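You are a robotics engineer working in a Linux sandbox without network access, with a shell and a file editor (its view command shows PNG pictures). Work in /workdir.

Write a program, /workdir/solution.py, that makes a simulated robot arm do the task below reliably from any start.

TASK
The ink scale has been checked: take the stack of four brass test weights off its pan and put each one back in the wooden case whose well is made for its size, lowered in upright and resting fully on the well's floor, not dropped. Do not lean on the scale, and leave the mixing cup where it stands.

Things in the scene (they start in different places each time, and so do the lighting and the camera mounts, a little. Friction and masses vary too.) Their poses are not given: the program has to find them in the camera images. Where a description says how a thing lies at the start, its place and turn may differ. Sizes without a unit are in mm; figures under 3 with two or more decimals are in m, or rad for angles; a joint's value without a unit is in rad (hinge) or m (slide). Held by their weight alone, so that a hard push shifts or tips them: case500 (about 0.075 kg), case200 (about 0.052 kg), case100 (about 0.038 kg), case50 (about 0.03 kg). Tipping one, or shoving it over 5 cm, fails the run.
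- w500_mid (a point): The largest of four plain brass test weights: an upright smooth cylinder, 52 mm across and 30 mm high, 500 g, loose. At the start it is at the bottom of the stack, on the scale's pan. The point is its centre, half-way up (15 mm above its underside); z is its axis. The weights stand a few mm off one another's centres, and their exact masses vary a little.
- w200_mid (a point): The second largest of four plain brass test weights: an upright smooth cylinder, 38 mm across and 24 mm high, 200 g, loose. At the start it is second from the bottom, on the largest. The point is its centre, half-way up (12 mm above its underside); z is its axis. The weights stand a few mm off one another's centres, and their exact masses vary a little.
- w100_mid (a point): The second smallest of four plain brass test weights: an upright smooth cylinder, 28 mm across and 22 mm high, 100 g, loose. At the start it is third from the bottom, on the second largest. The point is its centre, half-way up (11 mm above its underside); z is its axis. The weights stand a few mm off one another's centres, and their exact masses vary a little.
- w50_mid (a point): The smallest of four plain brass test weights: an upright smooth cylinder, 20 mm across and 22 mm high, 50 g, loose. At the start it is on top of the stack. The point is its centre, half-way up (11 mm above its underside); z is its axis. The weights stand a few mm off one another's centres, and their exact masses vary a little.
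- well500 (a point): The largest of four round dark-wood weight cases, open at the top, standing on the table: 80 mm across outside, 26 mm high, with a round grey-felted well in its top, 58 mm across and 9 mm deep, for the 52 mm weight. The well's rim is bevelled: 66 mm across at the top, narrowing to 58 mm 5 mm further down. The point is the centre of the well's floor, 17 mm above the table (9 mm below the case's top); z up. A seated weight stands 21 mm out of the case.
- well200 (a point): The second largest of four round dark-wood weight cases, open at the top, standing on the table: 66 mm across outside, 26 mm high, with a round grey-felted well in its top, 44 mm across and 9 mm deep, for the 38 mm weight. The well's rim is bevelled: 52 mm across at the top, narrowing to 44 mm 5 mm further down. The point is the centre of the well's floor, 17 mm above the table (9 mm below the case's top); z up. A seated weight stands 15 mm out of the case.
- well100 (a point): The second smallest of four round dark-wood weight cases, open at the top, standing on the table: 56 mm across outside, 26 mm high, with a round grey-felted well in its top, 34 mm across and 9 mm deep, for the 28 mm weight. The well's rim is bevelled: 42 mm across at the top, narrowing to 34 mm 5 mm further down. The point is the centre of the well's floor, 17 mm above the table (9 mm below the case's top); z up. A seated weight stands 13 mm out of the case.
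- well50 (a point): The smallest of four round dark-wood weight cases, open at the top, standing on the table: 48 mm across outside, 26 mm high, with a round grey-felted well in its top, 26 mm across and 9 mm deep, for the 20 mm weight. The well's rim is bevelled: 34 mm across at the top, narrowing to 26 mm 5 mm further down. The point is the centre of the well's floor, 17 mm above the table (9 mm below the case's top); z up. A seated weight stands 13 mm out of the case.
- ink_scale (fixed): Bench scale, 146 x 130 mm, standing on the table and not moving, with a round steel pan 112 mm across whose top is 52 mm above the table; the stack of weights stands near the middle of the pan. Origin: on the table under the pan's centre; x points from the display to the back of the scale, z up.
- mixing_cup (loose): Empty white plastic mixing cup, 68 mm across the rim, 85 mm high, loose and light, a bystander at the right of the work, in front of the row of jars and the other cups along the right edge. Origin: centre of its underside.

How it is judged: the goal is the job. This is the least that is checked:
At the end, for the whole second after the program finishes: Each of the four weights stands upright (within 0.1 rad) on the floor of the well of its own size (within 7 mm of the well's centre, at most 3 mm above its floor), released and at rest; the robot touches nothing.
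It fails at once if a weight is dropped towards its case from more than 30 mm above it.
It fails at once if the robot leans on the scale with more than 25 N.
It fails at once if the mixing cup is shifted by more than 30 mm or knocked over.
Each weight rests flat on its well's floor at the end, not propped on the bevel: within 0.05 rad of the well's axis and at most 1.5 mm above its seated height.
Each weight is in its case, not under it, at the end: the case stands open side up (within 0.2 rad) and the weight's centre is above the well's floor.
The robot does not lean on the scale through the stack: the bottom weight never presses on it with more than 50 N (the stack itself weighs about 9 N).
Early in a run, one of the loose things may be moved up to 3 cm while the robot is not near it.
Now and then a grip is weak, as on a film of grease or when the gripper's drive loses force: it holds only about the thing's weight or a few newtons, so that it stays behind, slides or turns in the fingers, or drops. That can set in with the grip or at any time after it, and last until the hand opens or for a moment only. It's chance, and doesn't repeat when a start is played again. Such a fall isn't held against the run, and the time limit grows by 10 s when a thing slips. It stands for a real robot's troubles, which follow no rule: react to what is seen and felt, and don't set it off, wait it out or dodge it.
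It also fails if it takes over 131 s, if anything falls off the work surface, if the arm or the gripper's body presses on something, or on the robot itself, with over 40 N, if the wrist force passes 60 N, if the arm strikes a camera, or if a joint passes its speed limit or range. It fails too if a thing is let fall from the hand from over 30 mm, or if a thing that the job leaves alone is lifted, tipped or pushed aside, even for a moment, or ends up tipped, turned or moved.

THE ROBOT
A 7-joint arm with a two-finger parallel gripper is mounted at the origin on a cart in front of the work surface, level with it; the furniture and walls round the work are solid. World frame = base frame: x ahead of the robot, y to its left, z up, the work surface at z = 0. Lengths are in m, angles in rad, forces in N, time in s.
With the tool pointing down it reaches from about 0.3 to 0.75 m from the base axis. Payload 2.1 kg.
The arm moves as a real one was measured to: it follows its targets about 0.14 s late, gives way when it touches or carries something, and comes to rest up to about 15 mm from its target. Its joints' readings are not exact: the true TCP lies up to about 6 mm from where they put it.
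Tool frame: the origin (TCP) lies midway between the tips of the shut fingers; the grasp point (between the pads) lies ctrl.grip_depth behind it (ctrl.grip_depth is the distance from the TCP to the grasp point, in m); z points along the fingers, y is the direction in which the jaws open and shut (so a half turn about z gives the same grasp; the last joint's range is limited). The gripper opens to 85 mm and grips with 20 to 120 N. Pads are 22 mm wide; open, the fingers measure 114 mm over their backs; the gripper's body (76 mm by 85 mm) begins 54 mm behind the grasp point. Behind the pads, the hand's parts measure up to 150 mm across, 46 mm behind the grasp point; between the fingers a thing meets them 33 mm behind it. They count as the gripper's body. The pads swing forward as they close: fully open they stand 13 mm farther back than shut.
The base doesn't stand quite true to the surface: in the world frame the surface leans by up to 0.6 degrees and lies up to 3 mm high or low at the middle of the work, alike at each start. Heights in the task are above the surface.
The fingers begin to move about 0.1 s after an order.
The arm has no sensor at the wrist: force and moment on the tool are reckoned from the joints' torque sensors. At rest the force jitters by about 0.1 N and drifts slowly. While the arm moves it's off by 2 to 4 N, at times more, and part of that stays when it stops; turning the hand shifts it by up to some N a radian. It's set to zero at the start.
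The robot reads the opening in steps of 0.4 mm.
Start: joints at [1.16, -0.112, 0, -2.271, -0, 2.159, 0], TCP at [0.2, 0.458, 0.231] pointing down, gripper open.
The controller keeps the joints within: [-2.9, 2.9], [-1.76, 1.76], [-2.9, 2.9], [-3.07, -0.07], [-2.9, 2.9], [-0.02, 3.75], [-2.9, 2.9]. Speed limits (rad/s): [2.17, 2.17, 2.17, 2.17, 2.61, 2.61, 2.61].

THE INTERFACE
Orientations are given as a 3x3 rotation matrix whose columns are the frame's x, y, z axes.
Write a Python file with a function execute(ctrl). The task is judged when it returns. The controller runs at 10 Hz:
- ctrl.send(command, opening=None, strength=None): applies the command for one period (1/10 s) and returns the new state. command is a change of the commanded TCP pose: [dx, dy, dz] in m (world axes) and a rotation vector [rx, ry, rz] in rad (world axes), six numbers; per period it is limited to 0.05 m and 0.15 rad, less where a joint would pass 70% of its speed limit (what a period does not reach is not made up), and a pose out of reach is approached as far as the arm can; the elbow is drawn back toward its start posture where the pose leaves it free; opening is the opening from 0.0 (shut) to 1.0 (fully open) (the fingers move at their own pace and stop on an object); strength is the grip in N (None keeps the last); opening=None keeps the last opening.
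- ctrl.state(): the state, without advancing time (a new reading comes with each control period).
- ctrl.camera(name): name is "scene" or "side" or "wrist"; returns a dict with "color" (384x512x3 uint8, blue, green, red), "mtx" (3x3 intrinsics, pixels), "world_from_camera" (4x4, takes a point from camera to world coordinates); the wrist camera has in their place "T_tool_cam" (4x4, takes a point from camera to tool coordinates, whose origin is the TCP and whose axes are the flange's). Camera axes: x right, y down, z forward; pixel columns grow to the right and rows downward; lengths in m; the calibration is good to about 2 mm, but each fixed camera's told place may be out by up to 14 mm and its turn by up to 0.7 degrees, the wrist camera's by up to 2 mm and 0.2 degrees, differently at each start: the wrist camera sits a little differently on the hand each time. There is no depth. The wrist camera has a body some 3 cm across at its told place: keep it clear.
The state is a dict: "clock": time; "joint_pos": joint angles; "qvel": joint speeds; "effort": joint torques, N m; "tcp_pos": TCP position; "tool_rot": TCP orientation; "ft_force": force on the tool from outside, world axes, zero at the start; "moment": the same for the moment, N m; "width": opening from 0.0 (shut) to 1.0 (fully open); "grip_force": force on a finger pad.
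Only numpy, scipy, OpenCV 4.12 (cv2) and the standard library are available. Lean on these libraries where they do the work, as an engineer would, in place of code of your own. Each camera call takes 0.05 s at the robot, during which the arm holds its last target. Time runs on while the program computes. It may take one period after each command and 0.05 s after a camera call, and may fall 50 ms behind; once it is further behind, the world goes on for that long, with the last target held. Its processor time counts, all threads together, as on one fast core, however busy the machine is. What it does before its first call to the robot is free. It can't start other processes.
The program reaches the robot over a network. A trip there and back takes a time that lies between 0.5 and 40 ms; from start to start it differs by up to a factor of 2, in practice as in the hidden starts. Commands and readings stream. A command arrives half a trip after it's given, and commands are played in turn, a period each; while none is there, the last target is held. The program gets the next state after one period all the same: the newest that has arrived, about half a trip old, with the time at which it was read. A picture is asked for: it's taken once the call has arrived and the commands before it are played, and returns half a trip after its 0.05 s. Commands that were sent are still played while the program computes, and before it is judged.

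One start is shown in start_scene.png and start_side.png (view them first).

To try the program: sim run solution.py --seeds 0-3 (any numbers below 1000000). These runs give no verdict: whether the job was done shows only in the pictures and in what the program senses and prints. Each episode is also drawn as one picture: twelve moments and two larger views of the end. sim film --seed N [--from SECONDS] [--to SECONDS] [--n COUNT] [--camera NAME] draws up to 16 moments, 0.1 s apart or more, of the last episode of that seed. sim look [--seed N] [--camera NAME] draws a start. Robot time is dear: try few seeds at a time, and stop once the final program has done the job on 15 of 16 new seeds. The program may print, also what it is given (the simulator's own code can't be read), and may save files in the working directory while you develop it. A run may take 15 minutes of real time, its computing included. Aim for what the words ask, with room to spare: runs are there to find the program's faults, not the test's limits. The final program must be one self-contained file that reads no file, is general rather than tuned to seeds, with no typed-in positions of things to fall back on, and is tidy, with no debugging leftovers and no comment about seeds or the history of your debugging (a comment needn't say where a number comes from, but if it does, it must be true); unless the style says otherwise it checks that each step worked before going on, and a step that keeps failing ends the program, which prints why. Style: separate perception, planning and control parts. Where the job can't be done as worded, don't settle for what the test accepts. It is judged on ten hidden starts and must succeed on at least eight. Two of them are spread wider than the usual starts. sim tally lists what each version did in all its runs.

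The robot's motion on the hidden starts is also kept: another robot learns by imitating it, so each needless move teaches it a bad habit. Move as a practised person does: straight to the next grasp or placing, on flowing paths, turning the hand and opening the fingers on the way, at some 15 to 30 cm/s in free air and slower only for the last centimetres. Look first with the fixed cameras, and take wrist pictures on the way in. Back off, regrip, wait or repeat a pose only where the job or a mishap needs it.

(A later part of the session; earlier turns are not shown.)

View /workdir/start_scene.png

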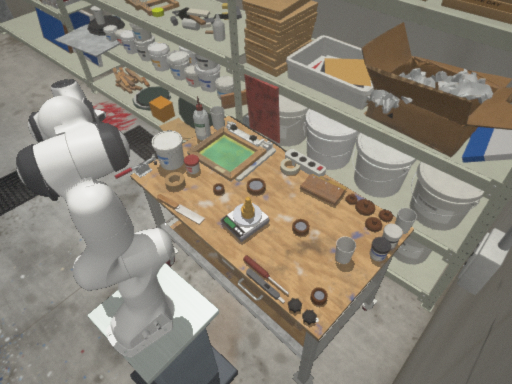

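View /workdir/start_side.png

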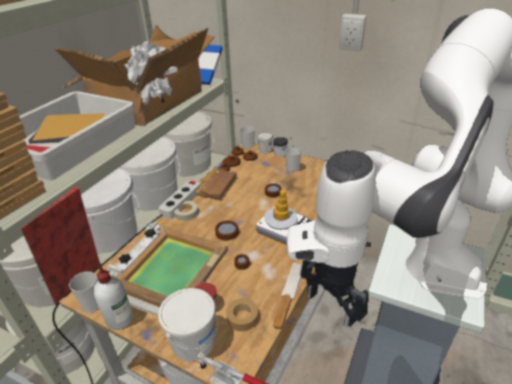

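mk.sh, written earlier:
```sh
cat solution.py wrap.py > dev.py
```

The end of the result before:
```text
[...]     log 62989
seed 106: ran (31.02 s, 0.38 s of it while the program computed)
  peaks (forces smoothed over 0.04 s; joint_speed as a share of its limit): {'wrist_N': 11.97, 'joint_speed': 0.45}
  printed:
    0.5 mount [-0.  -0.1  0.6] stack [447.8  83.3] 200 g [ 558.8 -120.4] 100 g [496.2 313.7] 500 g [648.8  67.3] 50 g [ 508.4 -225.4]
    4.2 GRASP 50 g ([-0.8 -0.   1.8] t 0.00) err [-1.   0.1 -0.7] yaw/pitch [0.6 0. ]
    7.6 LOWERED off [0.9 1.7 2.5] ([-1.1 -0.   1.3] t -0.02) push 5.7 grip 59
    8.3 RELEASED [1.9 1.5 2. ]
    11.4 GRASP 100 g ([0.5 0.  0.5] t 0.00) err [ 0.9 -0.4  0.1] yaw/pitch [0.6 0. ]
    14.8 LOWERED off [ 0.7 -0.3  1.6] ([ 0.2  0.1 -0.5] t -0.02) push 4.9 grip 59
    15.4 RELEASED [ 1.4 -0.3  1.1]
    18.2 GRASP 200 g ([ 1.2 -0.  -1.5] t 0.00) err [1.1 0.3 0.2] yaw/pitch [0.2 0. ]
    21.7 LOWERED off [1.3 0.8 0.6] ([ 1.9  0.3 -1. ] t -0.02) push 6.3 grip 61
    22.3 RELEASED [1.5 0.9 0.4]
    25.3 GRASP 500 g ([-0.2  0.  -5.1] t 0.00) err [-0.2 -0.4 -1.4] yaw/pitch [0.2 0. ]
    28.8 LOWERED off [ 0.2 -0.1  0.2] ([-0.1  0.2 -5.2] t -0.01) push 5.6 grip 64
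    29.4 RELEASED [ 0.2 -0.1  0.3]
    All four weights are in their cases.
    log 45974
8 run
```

```bash
cd /workdir && cat -n solution.py | sed -n 1,520p
```

```bash
cd /workdir && cat -n solution.py | sed -n '521,$p'
```

```bash
cd /workdir && sim tally; cat mk.sh wrap.py
```

```text
     1	"""Put a stack of four brass test weights back into their wooden cases.
     2	
     3	Perception turns pictures into poses, planning turns poses into hand poses and timed
     4	strokes, control makes the arm follow them, and Job strings the steps together.
     5	Units are m, rad, N and s unless a comment says otherwise.
     6	"""
     7	from collections import namedtuple
     8	from functools import cache
     9	
    10	import cv2
    11	import numpy as np
    12	from scipy.optimize import least_squares, linear_sum_assignment
    13	from scipy.spatial.transform import Rotation
    14	
    15	cv2.setNumThreads(1)
    16	
    17	Size = namedtuple("Size", "name radius height mass well_radius case_radius")
    18	Pose = namedtuple("Pose", "centre axis")  # of a weight; the axis points upward
    19	Grip = namedtuple("Grip", "centre tilt span")  # a weight in the tool frame, its tilt about the jaws' axis, their gap
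    20	
    21	SIZES = (  # bottom of the stack first
    22	    Size("500 g", 0.026, 0.030, 0.50, 0.029, 0.040),
    23	    Size("200 g", 0.019, 0.024, 0.20, 0.022, 0.033),
    24	    Size("100 g", 0.014, 0.022, 0.10, 0.017, 0.028),
    25	    Size("50 g", 0.010, 0.022, 0.05, 0.013, 0.024),
    26	)
    27	CHAMFER = 0.0015  # of the weights' rims
    28	PAN_HEIGHT, SCALE_RADIUS = 0.052, 0.085
    29	CASE_HEIGHT, WELL_FLOOR, WELL_DEPTH = 0.026, 0.017, 0.009
    30	WELL_WALL = 0.004  # upright wall between the felt and the bevel
    31	REACH = (0.28, 0.80)
    32	FULL_OPENING = 0.085
    33	UP = np.array([0.0, 0.0, 1.0])
    34	
    35	
    36	class Mishap(Exception):
    37	    """A step went wrong and may be tried again."""
    38	
    39	
    40	class Failure(Exception):
    41	    """The job cannot be finished; the message says why."""
    42	
    43	
    44	def tip_setback(opening):
    45	    """How far behind the TCP the fingertips stand: they swing on links, 13 mm back when fully open."""
    46	    return 0.0572 - np.sqrt(0.0575 ** 2 - (opening / 2 - 0.0055) ** 2)
    47	
    48	
    49	def apart(a, b):
    50	    """Distance along the table."""
    51	    return np.linalg.norm(a[..., :2] - b[..., :2], axis=-1)
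    52	
    53	
    54	def lean(axis):
    55	    return np.arccos(min(abs(axis[2]), 1.0))
    56	
    57	
    58	# ------------------------------------------------------------ perception: views
    59	
    60	ANGLES = np.linspace(0, 2 * np.pi, 48, endpoint=False)
    61	CIRCLE = np.column_stack([np.cos(ANGLES), np.sin(ANGLES), np.zeros_like(ANGLES)])
    62	
    63	
    64	def ring(centre, radius):
    65	    return centre + radius * CIRCLE
    66	
    67	
    68	def weight_shape(size, centre, axis=UP):
    69	    """Points on the two chamfered rims of a weight."""
    70	    x, y, z = axis if axis[2] >= 0 else -axis
    71	    rim = CIRCLE[:, :2] @ np.array([[1 - x * x / (1 + z), -x * y / (1 + z), -x],
    72	                                    [-x * y / (1 + z), 1 - y * y / (1 + z), -y]])
    73	    side, face = size.radius * rim, (size.radius - CHAMFER) * rim
    74	    inner, outer = (size.height / 2 - CHAMFER) * axis, size.height / 2 * axis
    75	    return centre + np.vstack([side - inner, side + inner, face - outer, face + outer])
    76	
    77	
    78	def case_shape(foot, radius):
    79	    rim = ring(foot, radius)[::2]
    80	    return np.vstack([rim, rim + CASE_HEIGHT * UP])
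    81	
    82	
    83	def box(xs, ys, zs):
    84	    return np.array([[x, y, z] for x in xs for y in ys for z in zs])
    85	
    86	
    87	def disc(width):
    88	    return cv2.getStructuringElement(cv2.MORPH_ELLIPSE, (width, width))
    89	
    90	
    91	def sample(channel, pixels, mode=cv2.INTER_LINEAR):
    92	    values = cv2.remap(channel, (pixels if pixels.ndim == 3 else pixels[None]).astype(np.float32), None,
    93	                       mode, borderMode=cv2.BORDER_REPLICATE)
    94	    return values if pixels.ndim == 3 else values[0]
    95	
    96	
    97	class View:
    98	    """A calibrated picture. Colours are log ratios, which shadows leave alone, judged against the table's."""
    99	
   100	    def __init__(self, picture, pose):
   101	        self.image = picture["color"].astype(np.float32)
   102	        self.mtx, self.rot, self.eye = picture["mtx"], pose[:3, :3], pose[:3, 3]
   103	        blue_level, self.light, red_level = cv2.split(cv2.log(cv2.GaussianBlur(self.image, (0, 0), 0.8) + 3))
   104	        self.yellow, self.red = self.light - blue_level, red_level - self.light
   105	        yellow, red = self.yellow[::4, ::4], self.red[::4, ::4]
   106	        wooden = red + yellow >= min(0.4, np.percentile(red + yellow, 90))
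   107	        self.table_yellow, self.table_red = np.median(yellow[wooden]), np.median(red[wooden])
   108	        golden = self.yellow - self.table_yellow - 1.4 * (self.red - self.table_red) > 0.1
   109	        clipped = red_level > np.percentile(red_level[::4, ::4], 99.9) - 0.06  # too bright for their red to count
   110	        brass = golden & (self.light > np.log(28)) & np.where(
   111	            clipped, (self.yellow > self.table_yellow + 0.15) & (self.red > 0.01),
   112	            (self.yellow > 0.65 * self.table_yellow) & (self.red > 0.4 * self.table_red))
   113	        brass = cv2.morphologyEx(brass.astype(np.uint8), cv2.MORPH_OPEN, disc(3))
   114	        self.brass = cv2.morphologyEx(brass, cv2.MORPH_CLOSE, disc(9))
   115	        self.hidden = np.zeros_like(self.brass)
   116	
   117	    def grey(self):
   118	        return self.red + self.yellow < 0.5 * (self.table_red + self.table_yellow)
   119	
   120	    def table(self):
   121	        return (abs(self.red - self.table_red) < 0.11) & (abs(self.yellow - self.table_yellow) < 0.16)
   122	
   123	    def project(self, points):
   124	        pixels = (points - self.eye) @ self.rot @ self.mtx.T
   125	        return pixels[..., :2] / pixels[..., 2:]
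   126	
   127	    def on_plane(self, pixels, z):
   128	        rays = np.insert(pixels, 2, 1.0, axis=-1) @ (self.rot @ np.linalg.inv(self.mtx)).T
   129	        return self.eye + rays * (z - self.eye[2]) / rays[..., 2:]
   130	
   131	    def pixels_per_metre(self, point):
   132	        return self.mtx[0, 0] / ((point - self.eye) @ self.rot[:, 2])
   133	
   134	    def paint(self, mask, points, margin=2):
   135	        """Fill in the outline of the convex body spanned by points, grown by margin pixels."""
   136	        if np.all((points - self.eye) @ self.rot[:, 2] > 0.02):
   137	            hull = cv2.convexHull(np.round(self.project(points)).astype(np.int32))
   138	            cv2.fillConvexPoly(mask, hull, 1)
   139	            cv2.polylines(mask, [hull], True, 1, 2 * margin)
   140	
   141	    def distance(self, pixels, points):
   142	        """Signed distance in pixels from the outline of the convex body spanned by points."""
   143	        flat = self.project(points)
   144	        hull = flat[cv2.convexHull(flat.astype(np.float32), returnPoints=False)[:, 0]]
   145	        edges = np.concatenate([hull[1:], hull[:1]]) - hull
   146	        normals = edges[:, ::-1] * [1, -1] / (np.hypot(*edges.T)[:, None] + 1e-12)
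   147	        return (pixels @ normals.T - (normals * hull).sum(1)).max(1)
   148	
   149	
   150	class WristView(View):
   151	    """The view from the hand, with the fingers and their links marked as hidden."""
   152	
   153	    def __init__(self, picture, mount_offset, tcp, tool_rot, opening):
   154	        hand = np.eye(4)
   155	        hand[:3, :3], hand[:3, 3] = tool_rot, tcp + tool_rot @ mount_offset
   156	        super().__init__(picture, hand @ picture["T_tool_cam"])
   157	        self.tcp, self.tool_rot = tcp, tool_rot
   158	        gap, tip = opening / 2, -tip_setback(opening)
   159	        pad = box((-0.009, 0.011), (gap, gap + 0.008), (tip - 0.04, tip))
   160	        link = box((-0.011, 0.011), (gap + 0.006, gap + 0.014), (tip - 0.05, tip - 0.018))
   161	        knuckle = box((-0.015, 0.02), (gap + 0.001, gap + 0.04), (-0.07, tip - 0.046))
   162	        for part in (pad, link, knuckle):
   163	            for side in (-1, 1):
   164	                self.paint(self.hidden, tcp + (part * [1, side, 1]) @ tool_rot.T)
   165	
   166	
   167	def fixed_view(picture):
   168	    return View(picture, picture["world_from_camera"])
   169	
   170	
   171	def measure_mount(picture, opening):
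   172	    """How far the wrist camera sits from its told place, from where it sees the open fingertips."""
   173	    view = View(picture, picture["T_tool_cam"])
   174	    grey = cv2.GaussianBlur(view.image[..., 1], (0, 0), 1.0)
   175	    gap, tip = opening / 2 + 0.0002, -tip_setback(opening)
   176	    faces = np.array([[0.0, gap, tip], [0.0, -gap, tip]])
   177	    corners = faces + [[-0.0084, 0.0012, 0.0], [-0.0084, -0.0012, 0.0]]
   178	    steps = np.arange(-12, 12.1, 0.25)
   179	
   180	    def darkening(pixel, direction):
   181	        profile = sample(grey, pixel + np.outer(steps, direction))
   182	        fall = profile[:-8] - profile[8:]
   183	        peak = abs(steps[4:-4] - steps[4 + np.argmax(fall)]) < 2
   184	        return pixel + np.multiply(direction, np.average(steps[4:-4][peak], weights=np.maximum(fall[peak], 1e-3)))
   185	
   186	    told = view.project(faces)
   187	    columns = np.array([darkening(p, (np.sign(p[0] - told[:, 0].mean()), 0))[0] for p in told])
   188	    rows = np.array([darkening(p, (0, 1))[1] for p in view.project(corners) + np.outer(columns - told[:, 0], (1, 0))])
   189	    result = least_squares(lambda mm: np.r_[view.project(faces - mm / 1000)[:, 0] - columns,
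   190	                                            view.project(corners - mm / 1000)[:, 1] - rows], np.zeros(3))
   191	    return result.x / 1000 if np.linalg.norm(result.x) < 3.5 and abs(result.fun).max() < 2 else np.zeros(3)
   192	
   193	
   194	# ------------------------------------------- perception: outlines, from close by
   195	
   196	def blobs(mask, least_area):
   197	    contours, _ = cv2.findContours(mask, cv2.RETR_CCOMP, cv2.CHAIN_APPROX_NONE)
   198	    return [c[:, 0].astype(float) for c in contours if -cv2.contourArea(c, True) >= least_area]
   199	
   200	
   201	def edge_points(view, contour, count=70):
   202	    """Sub-pixel points on a blob's unhidden edge, and the pixels just outside them."""
   203	    tangent = np.roll(contour, -3, 0) - np.roll(contour, 3, 0)
   204	    normal = tangent[:, ::-1] * [-1, 1] / (np.hypot(*tangent.T)[:, None] + 1e-9)
   205	    stride = max(1, len(contour) // count)
   206	    contour, normal = contour[::stride], normal[::stride]
   207	    steps = np.linspace(-2.5, 4.0, 14)
   208	    lines = contour[:, None] + steps[:, None] * normal[:, None]
   209	    colours = sample(view.image, lines)
   210	    inner, outer = colours[:, :2].mean(1), colours[:, -2:].mean(1)
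   211	    contrast = ((inner - outer) ** 2).sum(1)
   212	    share = np.einsum("nkc,nc->nk", colours - outer[:, None], inner - outer) / (contrast[:, None] + 1e-6)
   213	    offset = steps[0] + (np.clip(share, -0.2, 1.2).sum(1) - 0.5) * (steps[1] - steps[0])
   214	    height, width = view.hidden.shape
   215	    usable = ((contrast > 15 ** 2) & ~sample(view.hidden, lines, cv2.INTER_NEAREST).any(1)
   216	              & (lines > 0).all((1, 2)) & (lines < [width - 1, height - 1]).all((1, 2)))
   217	    return (contour + offset[:, None] * normal)[usable], lines[usable, -1]
   218	
   219	
   220	Fit = namedtuple("Fit", "x explained misfit")
   221	
   222	
   223	def fit(outline_error, start, prior_error):
   224	    """Robust fit of an outline: its parameters, the share of edge points it explains and its mean error in pixels."""
   225	    def errors(mm):
   226	        pixels = outline_error(mm / 1000)
   227	        return np.r_[np.sign(pixels) * np.sqrt(np.sqrt(0.25 + pixels ** 2) - 0.5), prior_error(mm / 1000)]
   228	
   229	    x = least_squares(errors, 1000 * start, method="lm", xtol=1e-5, ftol=2e-3, max_nfev=15 * (len(start) + 1)).x / 1000
   230	    pixels = abs(outline_error(x))
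   231	    return Fit(x, np.mean(pixels < 1.2), np.mean(np.minimum(pixels, 3)))
   232	
   233	
   234	def brass_blobs(view, mask, size, z):
   235	    """Where brass patches big enough to be the weight would stand if their middles were at height z."""
   236	    found = []
   237	    for contour in blobs(mask, 15):
   238	        moments = cv2.moments(contour.astype(np.float32))
   239	        point = view.on_plane(np.array([moments["m10"], moments["m01"]]) / moments["m00"], z)
   240	        area = abs(moments["m00"]) / view.pixels_per_metre(point) ** 2
   241	        if area > 0.3 * np.pi * size.radius ** 2:
   242	            found.append((point, contour, area))
   243	    return found
   244	
   245	
   246	def stack_centres(xy, base, sizes):
   247	    heights = np.array([size.height for size in sizes])
   248	    return np.column_stack([np.broadcast_to(xy, (len(sizes), 2)), base + np.cumsum(heights) - heights / 2])
   249	
   250	
   251	def brass_on_pan(view, foot):
   252	    """The brass mask, with whatever is not grey round a foot on the pan: haze fades a weight's shaded side."""
   253	    pan = np.zeros_like(view.brass)
   254	    view.paint(pan, ring(foot, 0.036))
   255	    bare = pan > view.brass
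   256	    if not bare.any():
   257	        return view.brass
   258	    tinted = bare & (view.yellow > np.percentile(view.yellow[bare], 30) + 0.14) & (view.red > 0.05)
   259	    return cv2.morphologyEx(view.brass | tinted, cv2.MORPH_OPEN, disc(5))
   260	
   261	
   262	def fit_stack(view, sizes, base, near, on_pan=True):
   263	    """Centres of upright weights standing on one another, and the share of their common outline explained."""
   264	    def nearest_blob(mask):
   265	        found = brass_blobs(view, mask, sizes[0], base + 0.4 * sum(size.height for size in sizes))
   266	        return min((blob for blob in found if apart(blob[0], near) < 0.06), key=lambda b: apart(b[0], near), default=None)
   267	
   268	    blob = nearest_blob(view.brass)
   269	    if blob and on_pan:
   270	        blob = nearest_blob(brass_on_pan(view, np.r_[blob[0][:2], base]))
   271	    if blob is None:
   272	        return None, 0.0
   273	    guess, pixels = blob[0], edge_points(view, blob[1])[0]
   274	    if len(pixels) < 25:
   275	        return None, 0.0
   276	
   277	    def centres(x):
   278	        return stack_centres(x[1:].reshape(-1, 2), x[0], sizes)
   279	
   280	    @cache
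   281	    def distances(size, centre):
   282	        return view.distance(pixels, weight_shape(size, np.array(centre)))
   283	
   284	    def outline_error(x):
   285	        return np.min([distances(size, tuple(centre)) for size, centre in zip(sizes, centres(x))], axis=0)
   286	
   287	    def prior_error(x):
   288	        return np.r_[(x[0] - base) / 0.01, np.diff(x[1:].reshape(-1, 2), axis=0).ravel() / 0.006]
   289	
   290	    result = fit(outline_error, np.r_[base, guess[:2]], prior_error)
   291	    if len(sizes) > 1:
   292	        result = fit(outline_error, np.r_[result.x[0], np.tile(result.x[1:], len(sizes))], prior_error)
   293	        if result.explained < 0.95:
   294	            again = fit(outline_error, np.r_[(result.x[0] + base) / 2, result.x[1:]], prior_error)
   295	            result = min(result, again, key=lambda r: r.misfit)
   296	    return centres(result.x), result.explained
   297	
   298	
   299	def stray_brass(view, size, others, z):
   300	    """Brass patches that the other weights, given as {size: pose}, do not account for; hides those weights."""
   301	    for other, pose in others.items():
   302	        slack = 0.003 if isinstance(view, WristView) else 0.02
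   303	        view.paint(view.hidden, weight_shape(other, *pose), max(1, round(slack * view.pixels_per_metre(pose.centre))))
   304	    return [(point, contour) for point, contour, area in brass_blobs(view, view.brass & (1 - view.hidden), size, z)
   305	            if in_reach(point) and area < 9 * size.radius ** 2]
   306	
   307	
   308	def fit_loose_weight(view, contour, size, guess):
   309	    """Pose of a single weight that may stand, lie or lean; None if the blob is not that weight."""
   310	    pixels, _ = edge_points(view, contour)
   311	    if len(pixels) < 25:
   312	        return None
   313	
   314	    def attempt(start, axis_of):
   315	        result = fit(lambda x: view.distance(pixels, weight_shape(size, x[:3], axis_of(x[3:] * 100))), start,
   316	                     lambda x: (x[2:3] - guess[2]) / 0.05)
   317	        return result, axis_of(result.x[3:] * 100)
   318	
   319	    def lying(turn):
   320	        return np.array([np.cos(turn[0]), np.sin(turn[0]), 0.0])
   321	
   322	    def leaning(turn):
   323	        return Rotation.from_rotvec([turn[0], turn[1], 0.0]).apply(UP)
   324	
   325	    def misfit(found):
   326	        return found[0].misfit
   327	
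   328	    upright = attempt(guess, lambda _: UP)
   329	    best = upright
   330	    if misfit(upright) > 0.3:
   331	        flat = min((attempt(np.r_[guess, turn / 100], lying) for turn in np.arange(4) * np.pi / 4), key=misfit)
   332	        best = min(upright, flat, key=misfit)
   333	    if misfit(best) > 0.35:
   334	        free = min((attempt(np.r_[best[0].x[:3], tilt * np.cos(turn) / 100, tilt * np.sin(turn) / 100], leaning)
   335	                    for tilt in (0.4, 1.1) for turn in np.arange(4) * np.pi / 2), key=misfit)
   336	        best = free if misfit(free) < 0.65 * misfit(best) else best
   337	    result, axis = best
   338	    return Pose(result.x[:3], axis if axis[2] >= 0 else -axis) if result.explained > 0.75 else None
   339	
   340	
   341	def fit_held(view, size, grip):
   342	    """The weight's place and tilt in the fingers, given what they were before; None if it is not made out."""
   343	    spot = tuple(view.project(view.tcp + view.tool_rot @ grip.centre))
   344	    contours = blobs(view.brass, 400)
   345	    if not contours:
   346	        return None
   347	    pixels, _ = edge_points(view, max(contours, key=lambda c: cv2.pointPolygonTest(c.astype(np.float32), spot, True)))
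   348	    if len(pixels) < 20:
   349	        return None
   350	
   351	    def outline_error(x):
   352	        axis = view.tool_rot @ [np.sin(100 * x[3]), 0.0, np.cos(100 * x[3])]
   353	        return view.distance(pixels, weight_shape(size, view.tcp + view.tool_rot @ x[:3], axis))
   354	
   355	    start = np.r_[grip.centre, grip.tilt / 100]
   356	    result = fit(outline_error, start, lambda x: (x - start) / [0.001, 0.001, 0.005, 0.0005])
   357	    if result.misfit > 0.4:
   358	        turned = [fit(outline_error, start + [0, 0, 0.003, turn], lambda x: (x - start) / [0.005, 0.001, 0.01, 0.02])
   359	                  for turn in (-0.004, 0.004)]
   360	        result = min([result] + [t for t in turned if t.misfit < 0.6 * result.misfit], key=lambda r: r.misfit)
   361	    return Grip(result.x[:3], 100 * result.x[3], grip.span) if result.explained > 0.75 else None
   362	
   363	
   364	def felt_distance(view, pixels, floor, radius):
   365	    """The felt in sight is the well's floor less what the near wall covers."""
   366	    return np.maximum(view.distance(pixels, ring(floor, radius)),
   367	                      view.distance(pixels, ring(floor + WELL_WALL * UP, radius)))
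   368	
   369	
   370	Felt = namedtuple("Felt", "size pixels centre coverage")
   371	
   372	
   373	def find_felts(view, floor_z):
   374	    """Round grey patches edged with dark wood; coverage is 1 for a whole circle and 0.36 for half of one."""
   375	    mask = cv2.morphologyEx((view.grey() & (view.hidden == 0)).astype(np.uint8), cv2.MORPH_OPEN, disc(5))
   376	    near_brass = cv2.dilate(view.brass, disc(7))
   377	    felts = []
   378	    for contour in blobs(mask, 150):
   379	        pixels, outside = edge_points(view, contour)
   380	        if len(contour) > 800 or len(pixels) < 20:
   381	            continue
   382	        red, yellow = sample(view.red, outside), sample(view.yellow, outside)
   383	        darker = sample(view.light, outside) < sample(view.light, 2 * pixels - outside) - 0.15
   384	        wooden = (red > view.table_red + 0.04) | (darker & (red > 0.75 * view.table_red))
   385	        pixels = pixels[wooden & (yellow < 1.5 * red) & (sample(near_brass, pixels, cv2.INTER_NEAREST) == 0)]
   386	        if len(pixels) < 20:
   387	            continue
   388	        rim = view.on_plane(pixels, floor_z + WELL_WALL / 2)[:, :2]
   389	        x, y, c = np.linalg.lstsq(np.c_[2 * rim, np.ones(len(rim))], (rim ** 2).sum(1), rcond=None)[0]
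   390	        radius = np.sqrt(c + x * x + y * y)
   391	        size = min(SIZES, key=lambda s: abs(np.log(s.well_radius / radius)))
   392	        coverage = 1 - np.linalg.norm((rim - [x, y]).mean(0)) / radius
   393	        round_enough = np.median(abs(apart(rim, np.array([x, y])) - radius)) < 0.0006
   394	        if abs(np.log(size.well_radius / radius)) < 0.15 and coverage > 0.12 and round_enough:
   395	            felts.append(Felt(size, pixels, np.array([x, y, floor_z]), coverage))
   396	    return felts
   397	
   398	
   399	def fit_well(view, felt, z, z_spread):
   400	    """Centre of a well's floor and the spread left in its height, given the height believed so far; or None."""
   401	    def attempt(height, spread):
   402	        return fit(lambda x: felt_distance(view, felt.pixels, x, felt.size.well_radius), felt.centre,
   403	                   lambda x: (x[2:] - height) / spread)
   404	
   405	    seen = attempt(z, 0.03)
   406	    if seen.explained < 0.8 or abs(seen.x[2] - z) > 0.025:
   407	        return None
   408	    seen_spread = 0.007 * (view.eye[2] - z) / felt.coverage
   409	    weight = z_spread ** 2 / (z_spread ** 2 + seen_spread ** 2)
   410	    return attempt(z + weight * (seen.x[2] - z), 1e-5).x, max(z_spread * np.sqrt(1 - weight), 0.0015)
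   411	
   412	
   413	# ------------------------------------------- perception: the fixed cameras' survey
   414	
   415	CELL = 0.004
   416	GRID = np.stack(np.meshgrid(np.arange(0.2, 0.9, CELL), np.arange(-0.6, 0.6, CELL), indexing="ij"), axis=-1)
   417	
   418	
   419	def in_reach(points):
   420	    distance = np.hypot(points[..., 0], points[..., 1])
   421	    return (distance > REACH[0]) & (distance < REACH[1]) & (points[..., 0] > 0.25)
   422	
   423	
   424	def top_view(view, channel, z):
   425	    """A channel resampled onto the table grid at height z."""
   426	    return sample(channel, view.project(np.insert(GRID, 2, z, axis=-1)))
   427	
   428	
   429	def spot_stack(views):
   430	    """Rough place of the whole stack: the largest brass patch in reach, from the first view that shows one."""
   431	    for view in views:
   432	        spots = [blob for blob in brass_blobs(view, view.brass, SIZES[0], PAN_HEIGHT + 0.037)
   433	                 if in_reach(blob[0]) and 0.002 < blob[2] < 0.009]
   434	        if spots:
   435	            return max(spots, key=lambda blob: blob[2])[0][:2]
   436	    return None
   437	
   438	
   439	def case_candidates(view, count=5):
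   440	    """Places where a view shows a grey spot ringed with dark brown, each with its likeliest size."""
   441	    light = top_view(view, view.light, CASE_HEIGHT - 0.004)
   442	    colour = top_view(view, view.red + view.yellow, CASE_HEIGHT - 0.004)
   443	    x, y = CELL * np.mgrid[-14:15, -14:15]
   444	    radius, sector = np.hypot(x, y), (np.arctan2(y, x) // (np.pi / 2)) % 4
   445	
   446	    def mean(channel, region):
   447	        return cv2.filter2D(channel, -1, (region / region.sum()).astype(np.float32))
   448	
   449	    scores = []
   450	    for size in SIZES:
   451	        felt = radius < 0.7 * size.well_radius
   452	        wood = (radius > size.well_radius + 0.003) & (radius < size.case_radius + 0.001)
   453	        around = (radius > size.case_radius + 0.006) & (radius < size.case_radius + 0.016)
   454	        wood_light = np.sort([mean(light, wood & (sector == k)) for k in range(4)], axis=0)[2]
   455	        scores.append(np.min([mean(light, around) - wood_light, mean(light, felt) - wood_light + 0.15,
   456	                              2 * (mean(colour, wood) - mean(colour, felt))], axis=0))
   457	    score = np.max(scores, axis=0) * in_reach(GRID)
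   458	    peaks = np.argwhere((score == cv2.dilate(score, np.ones((13, 13)))) & (score > 0.08))
   459	    peaks = sorted(map(tuple, peaks), key=lambda cell: -score[cell])[:count]
   460	    return [(GRID[cell], SIZES[np.argmax([s[cell] for s in scores])]) for cell in peaks]
   461	
   462	
   463	def match_case(view, xy, size):
   464	    """Fit a blurred drawing of a case to a view: its place, its well's radius and the likeness (0 to 1)."""
   465	    centre = np.r_[xy, CASE_HEIGHT / 2]
   466	    span = int((size.case_radius + 0.016) * view.pixels_per_metre(centre))
   467	    patch = np.mgrid[-span:span + 1, -span:span + 1].reshape(2, -1).T
   468	    pixels = patch[np.hypot(*patch.T) <= span] + np.round(view.project(centre))
   469	    colours = sample(view.image, pixels)
   470	
   471	    def shares(x):  # x: place and well radius in mm, blur in pixels
   472	        foot, well = np.r_[x[:2] / 1000, 0.0], abs(x[2]) / 1000
   473	        distances = [view.distance(pixels, case_shape(foot, well + size.case_radius - size.well_radius)),
   474	                     felt_distance(view, pixels, foot + WELL_FLOOR * UP, well)]
   475	        body, felt = 0.5 - 0.5 * np.tanh(np.array(distances) / (0.2 + abs(x[3])))
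   476	        return np.column_stack([felt, body - felt, 1 - body])
   477	
   478	    def errors(x):
   479	        drawing = shares(x)
   480	        return (drawing @ np.linalg.lstsq(drawing, colours, rcond=None)[0] - colours).ravel()
   481	
   482	    result = least_squares(errors, np.r_[1000 * xy, 1000 * size.well_radius, 1.0], method="lm", ftol=1e-2, max_nfev=30)
   483	    felt, wood, around = np.maximum(np.linalg.lstsq(shares(result.x), colours, rcond=None)[0], 1)
   484	    looks_right = (wood[1] < 0.85 * min(felt[1], around[1]) and wood[2] > 1.2 * wood[0]
   485	                   and np.log(felt[2] / felt[0]) < 0.7 * (view.table_red + view.table_yellow))
   486	    likeness = 1 - np.mean(result.fun ** 2) / colours.var(axis=0).mean()
   487	    return result.x[:2] / 1000, abs(result.x[2]) / 1000, likeness * looks_right
   488	
   489	
   490	def spot_cases(scene, side):
   491	    """Rough place of each case that the fixed cameras show, by size."""
   492	    groups = []
   493	    for view, sharpness in ((scene, 1.0), (side, 0.25)):
   494	        for xy, size in case_candidates(view):
   495	            xy, radius, likeness = match_case(view, xy, size)
   496	            if likeness < 0.5 or not 0.008 < radius < 0.036:
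   497	                continue
   498	            group = next((g for g in groups if apart(g[0], xy) < 0.055), None)
   499	            if group is None:
   500	                groups.append(group := [])
   501	            group.append(np.r_[xy, radius, sharpness / (1.05 - likeness) ** 2])
   502	    spots, costs = [], []
   503	    for group in map(np.array, groups):
   504	        x, y, radius = np.average(group[:, :3], axis=0, weights=group[:, 3])
   505	        spots.append(np.array([x, y]))
   506	        costs.append([((radius - size.well_radius) / 0.003) ** 2 - 2 * np.log(group[:, 3].sum()) for size in SIZES])
   507	    rows, columns = linear_sum_assignment(np.reshape(costs, (-1, len(SIZES))))
   508	    return {SIZES[column]: spots[row] for row, column in zip(rows, columns)}
   509	
   510	
   511	def map_clutter(views, cases, scale_xy):
   512	    """Distance on the table grid to anything else that may stand 6 cm tall: no view shows bare table behind it."""
   513	    occupied = (apart(GRID, scale_xy) > SCALE_RADIUS + 0.04).astype(np.uint8)
   514	    for view in views:
   515	        bare = view.table().astype(np.uint8)
   516	        for size, xy in cases.items():
   517	            view.paint(bare, case_shape(np.r_[xy, 0.0], size.case_radius))
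   518	        occupied &= 1 - top_view(view, bare, 0.06)
   519	    occupied = cv2.morphologyEx(occupied, cv2.MORPH_OPEN, disc(9))
   520	    return CELL * cv2.distanceTransform(1 - occupied, cv2.DIST_L2, 5)
```

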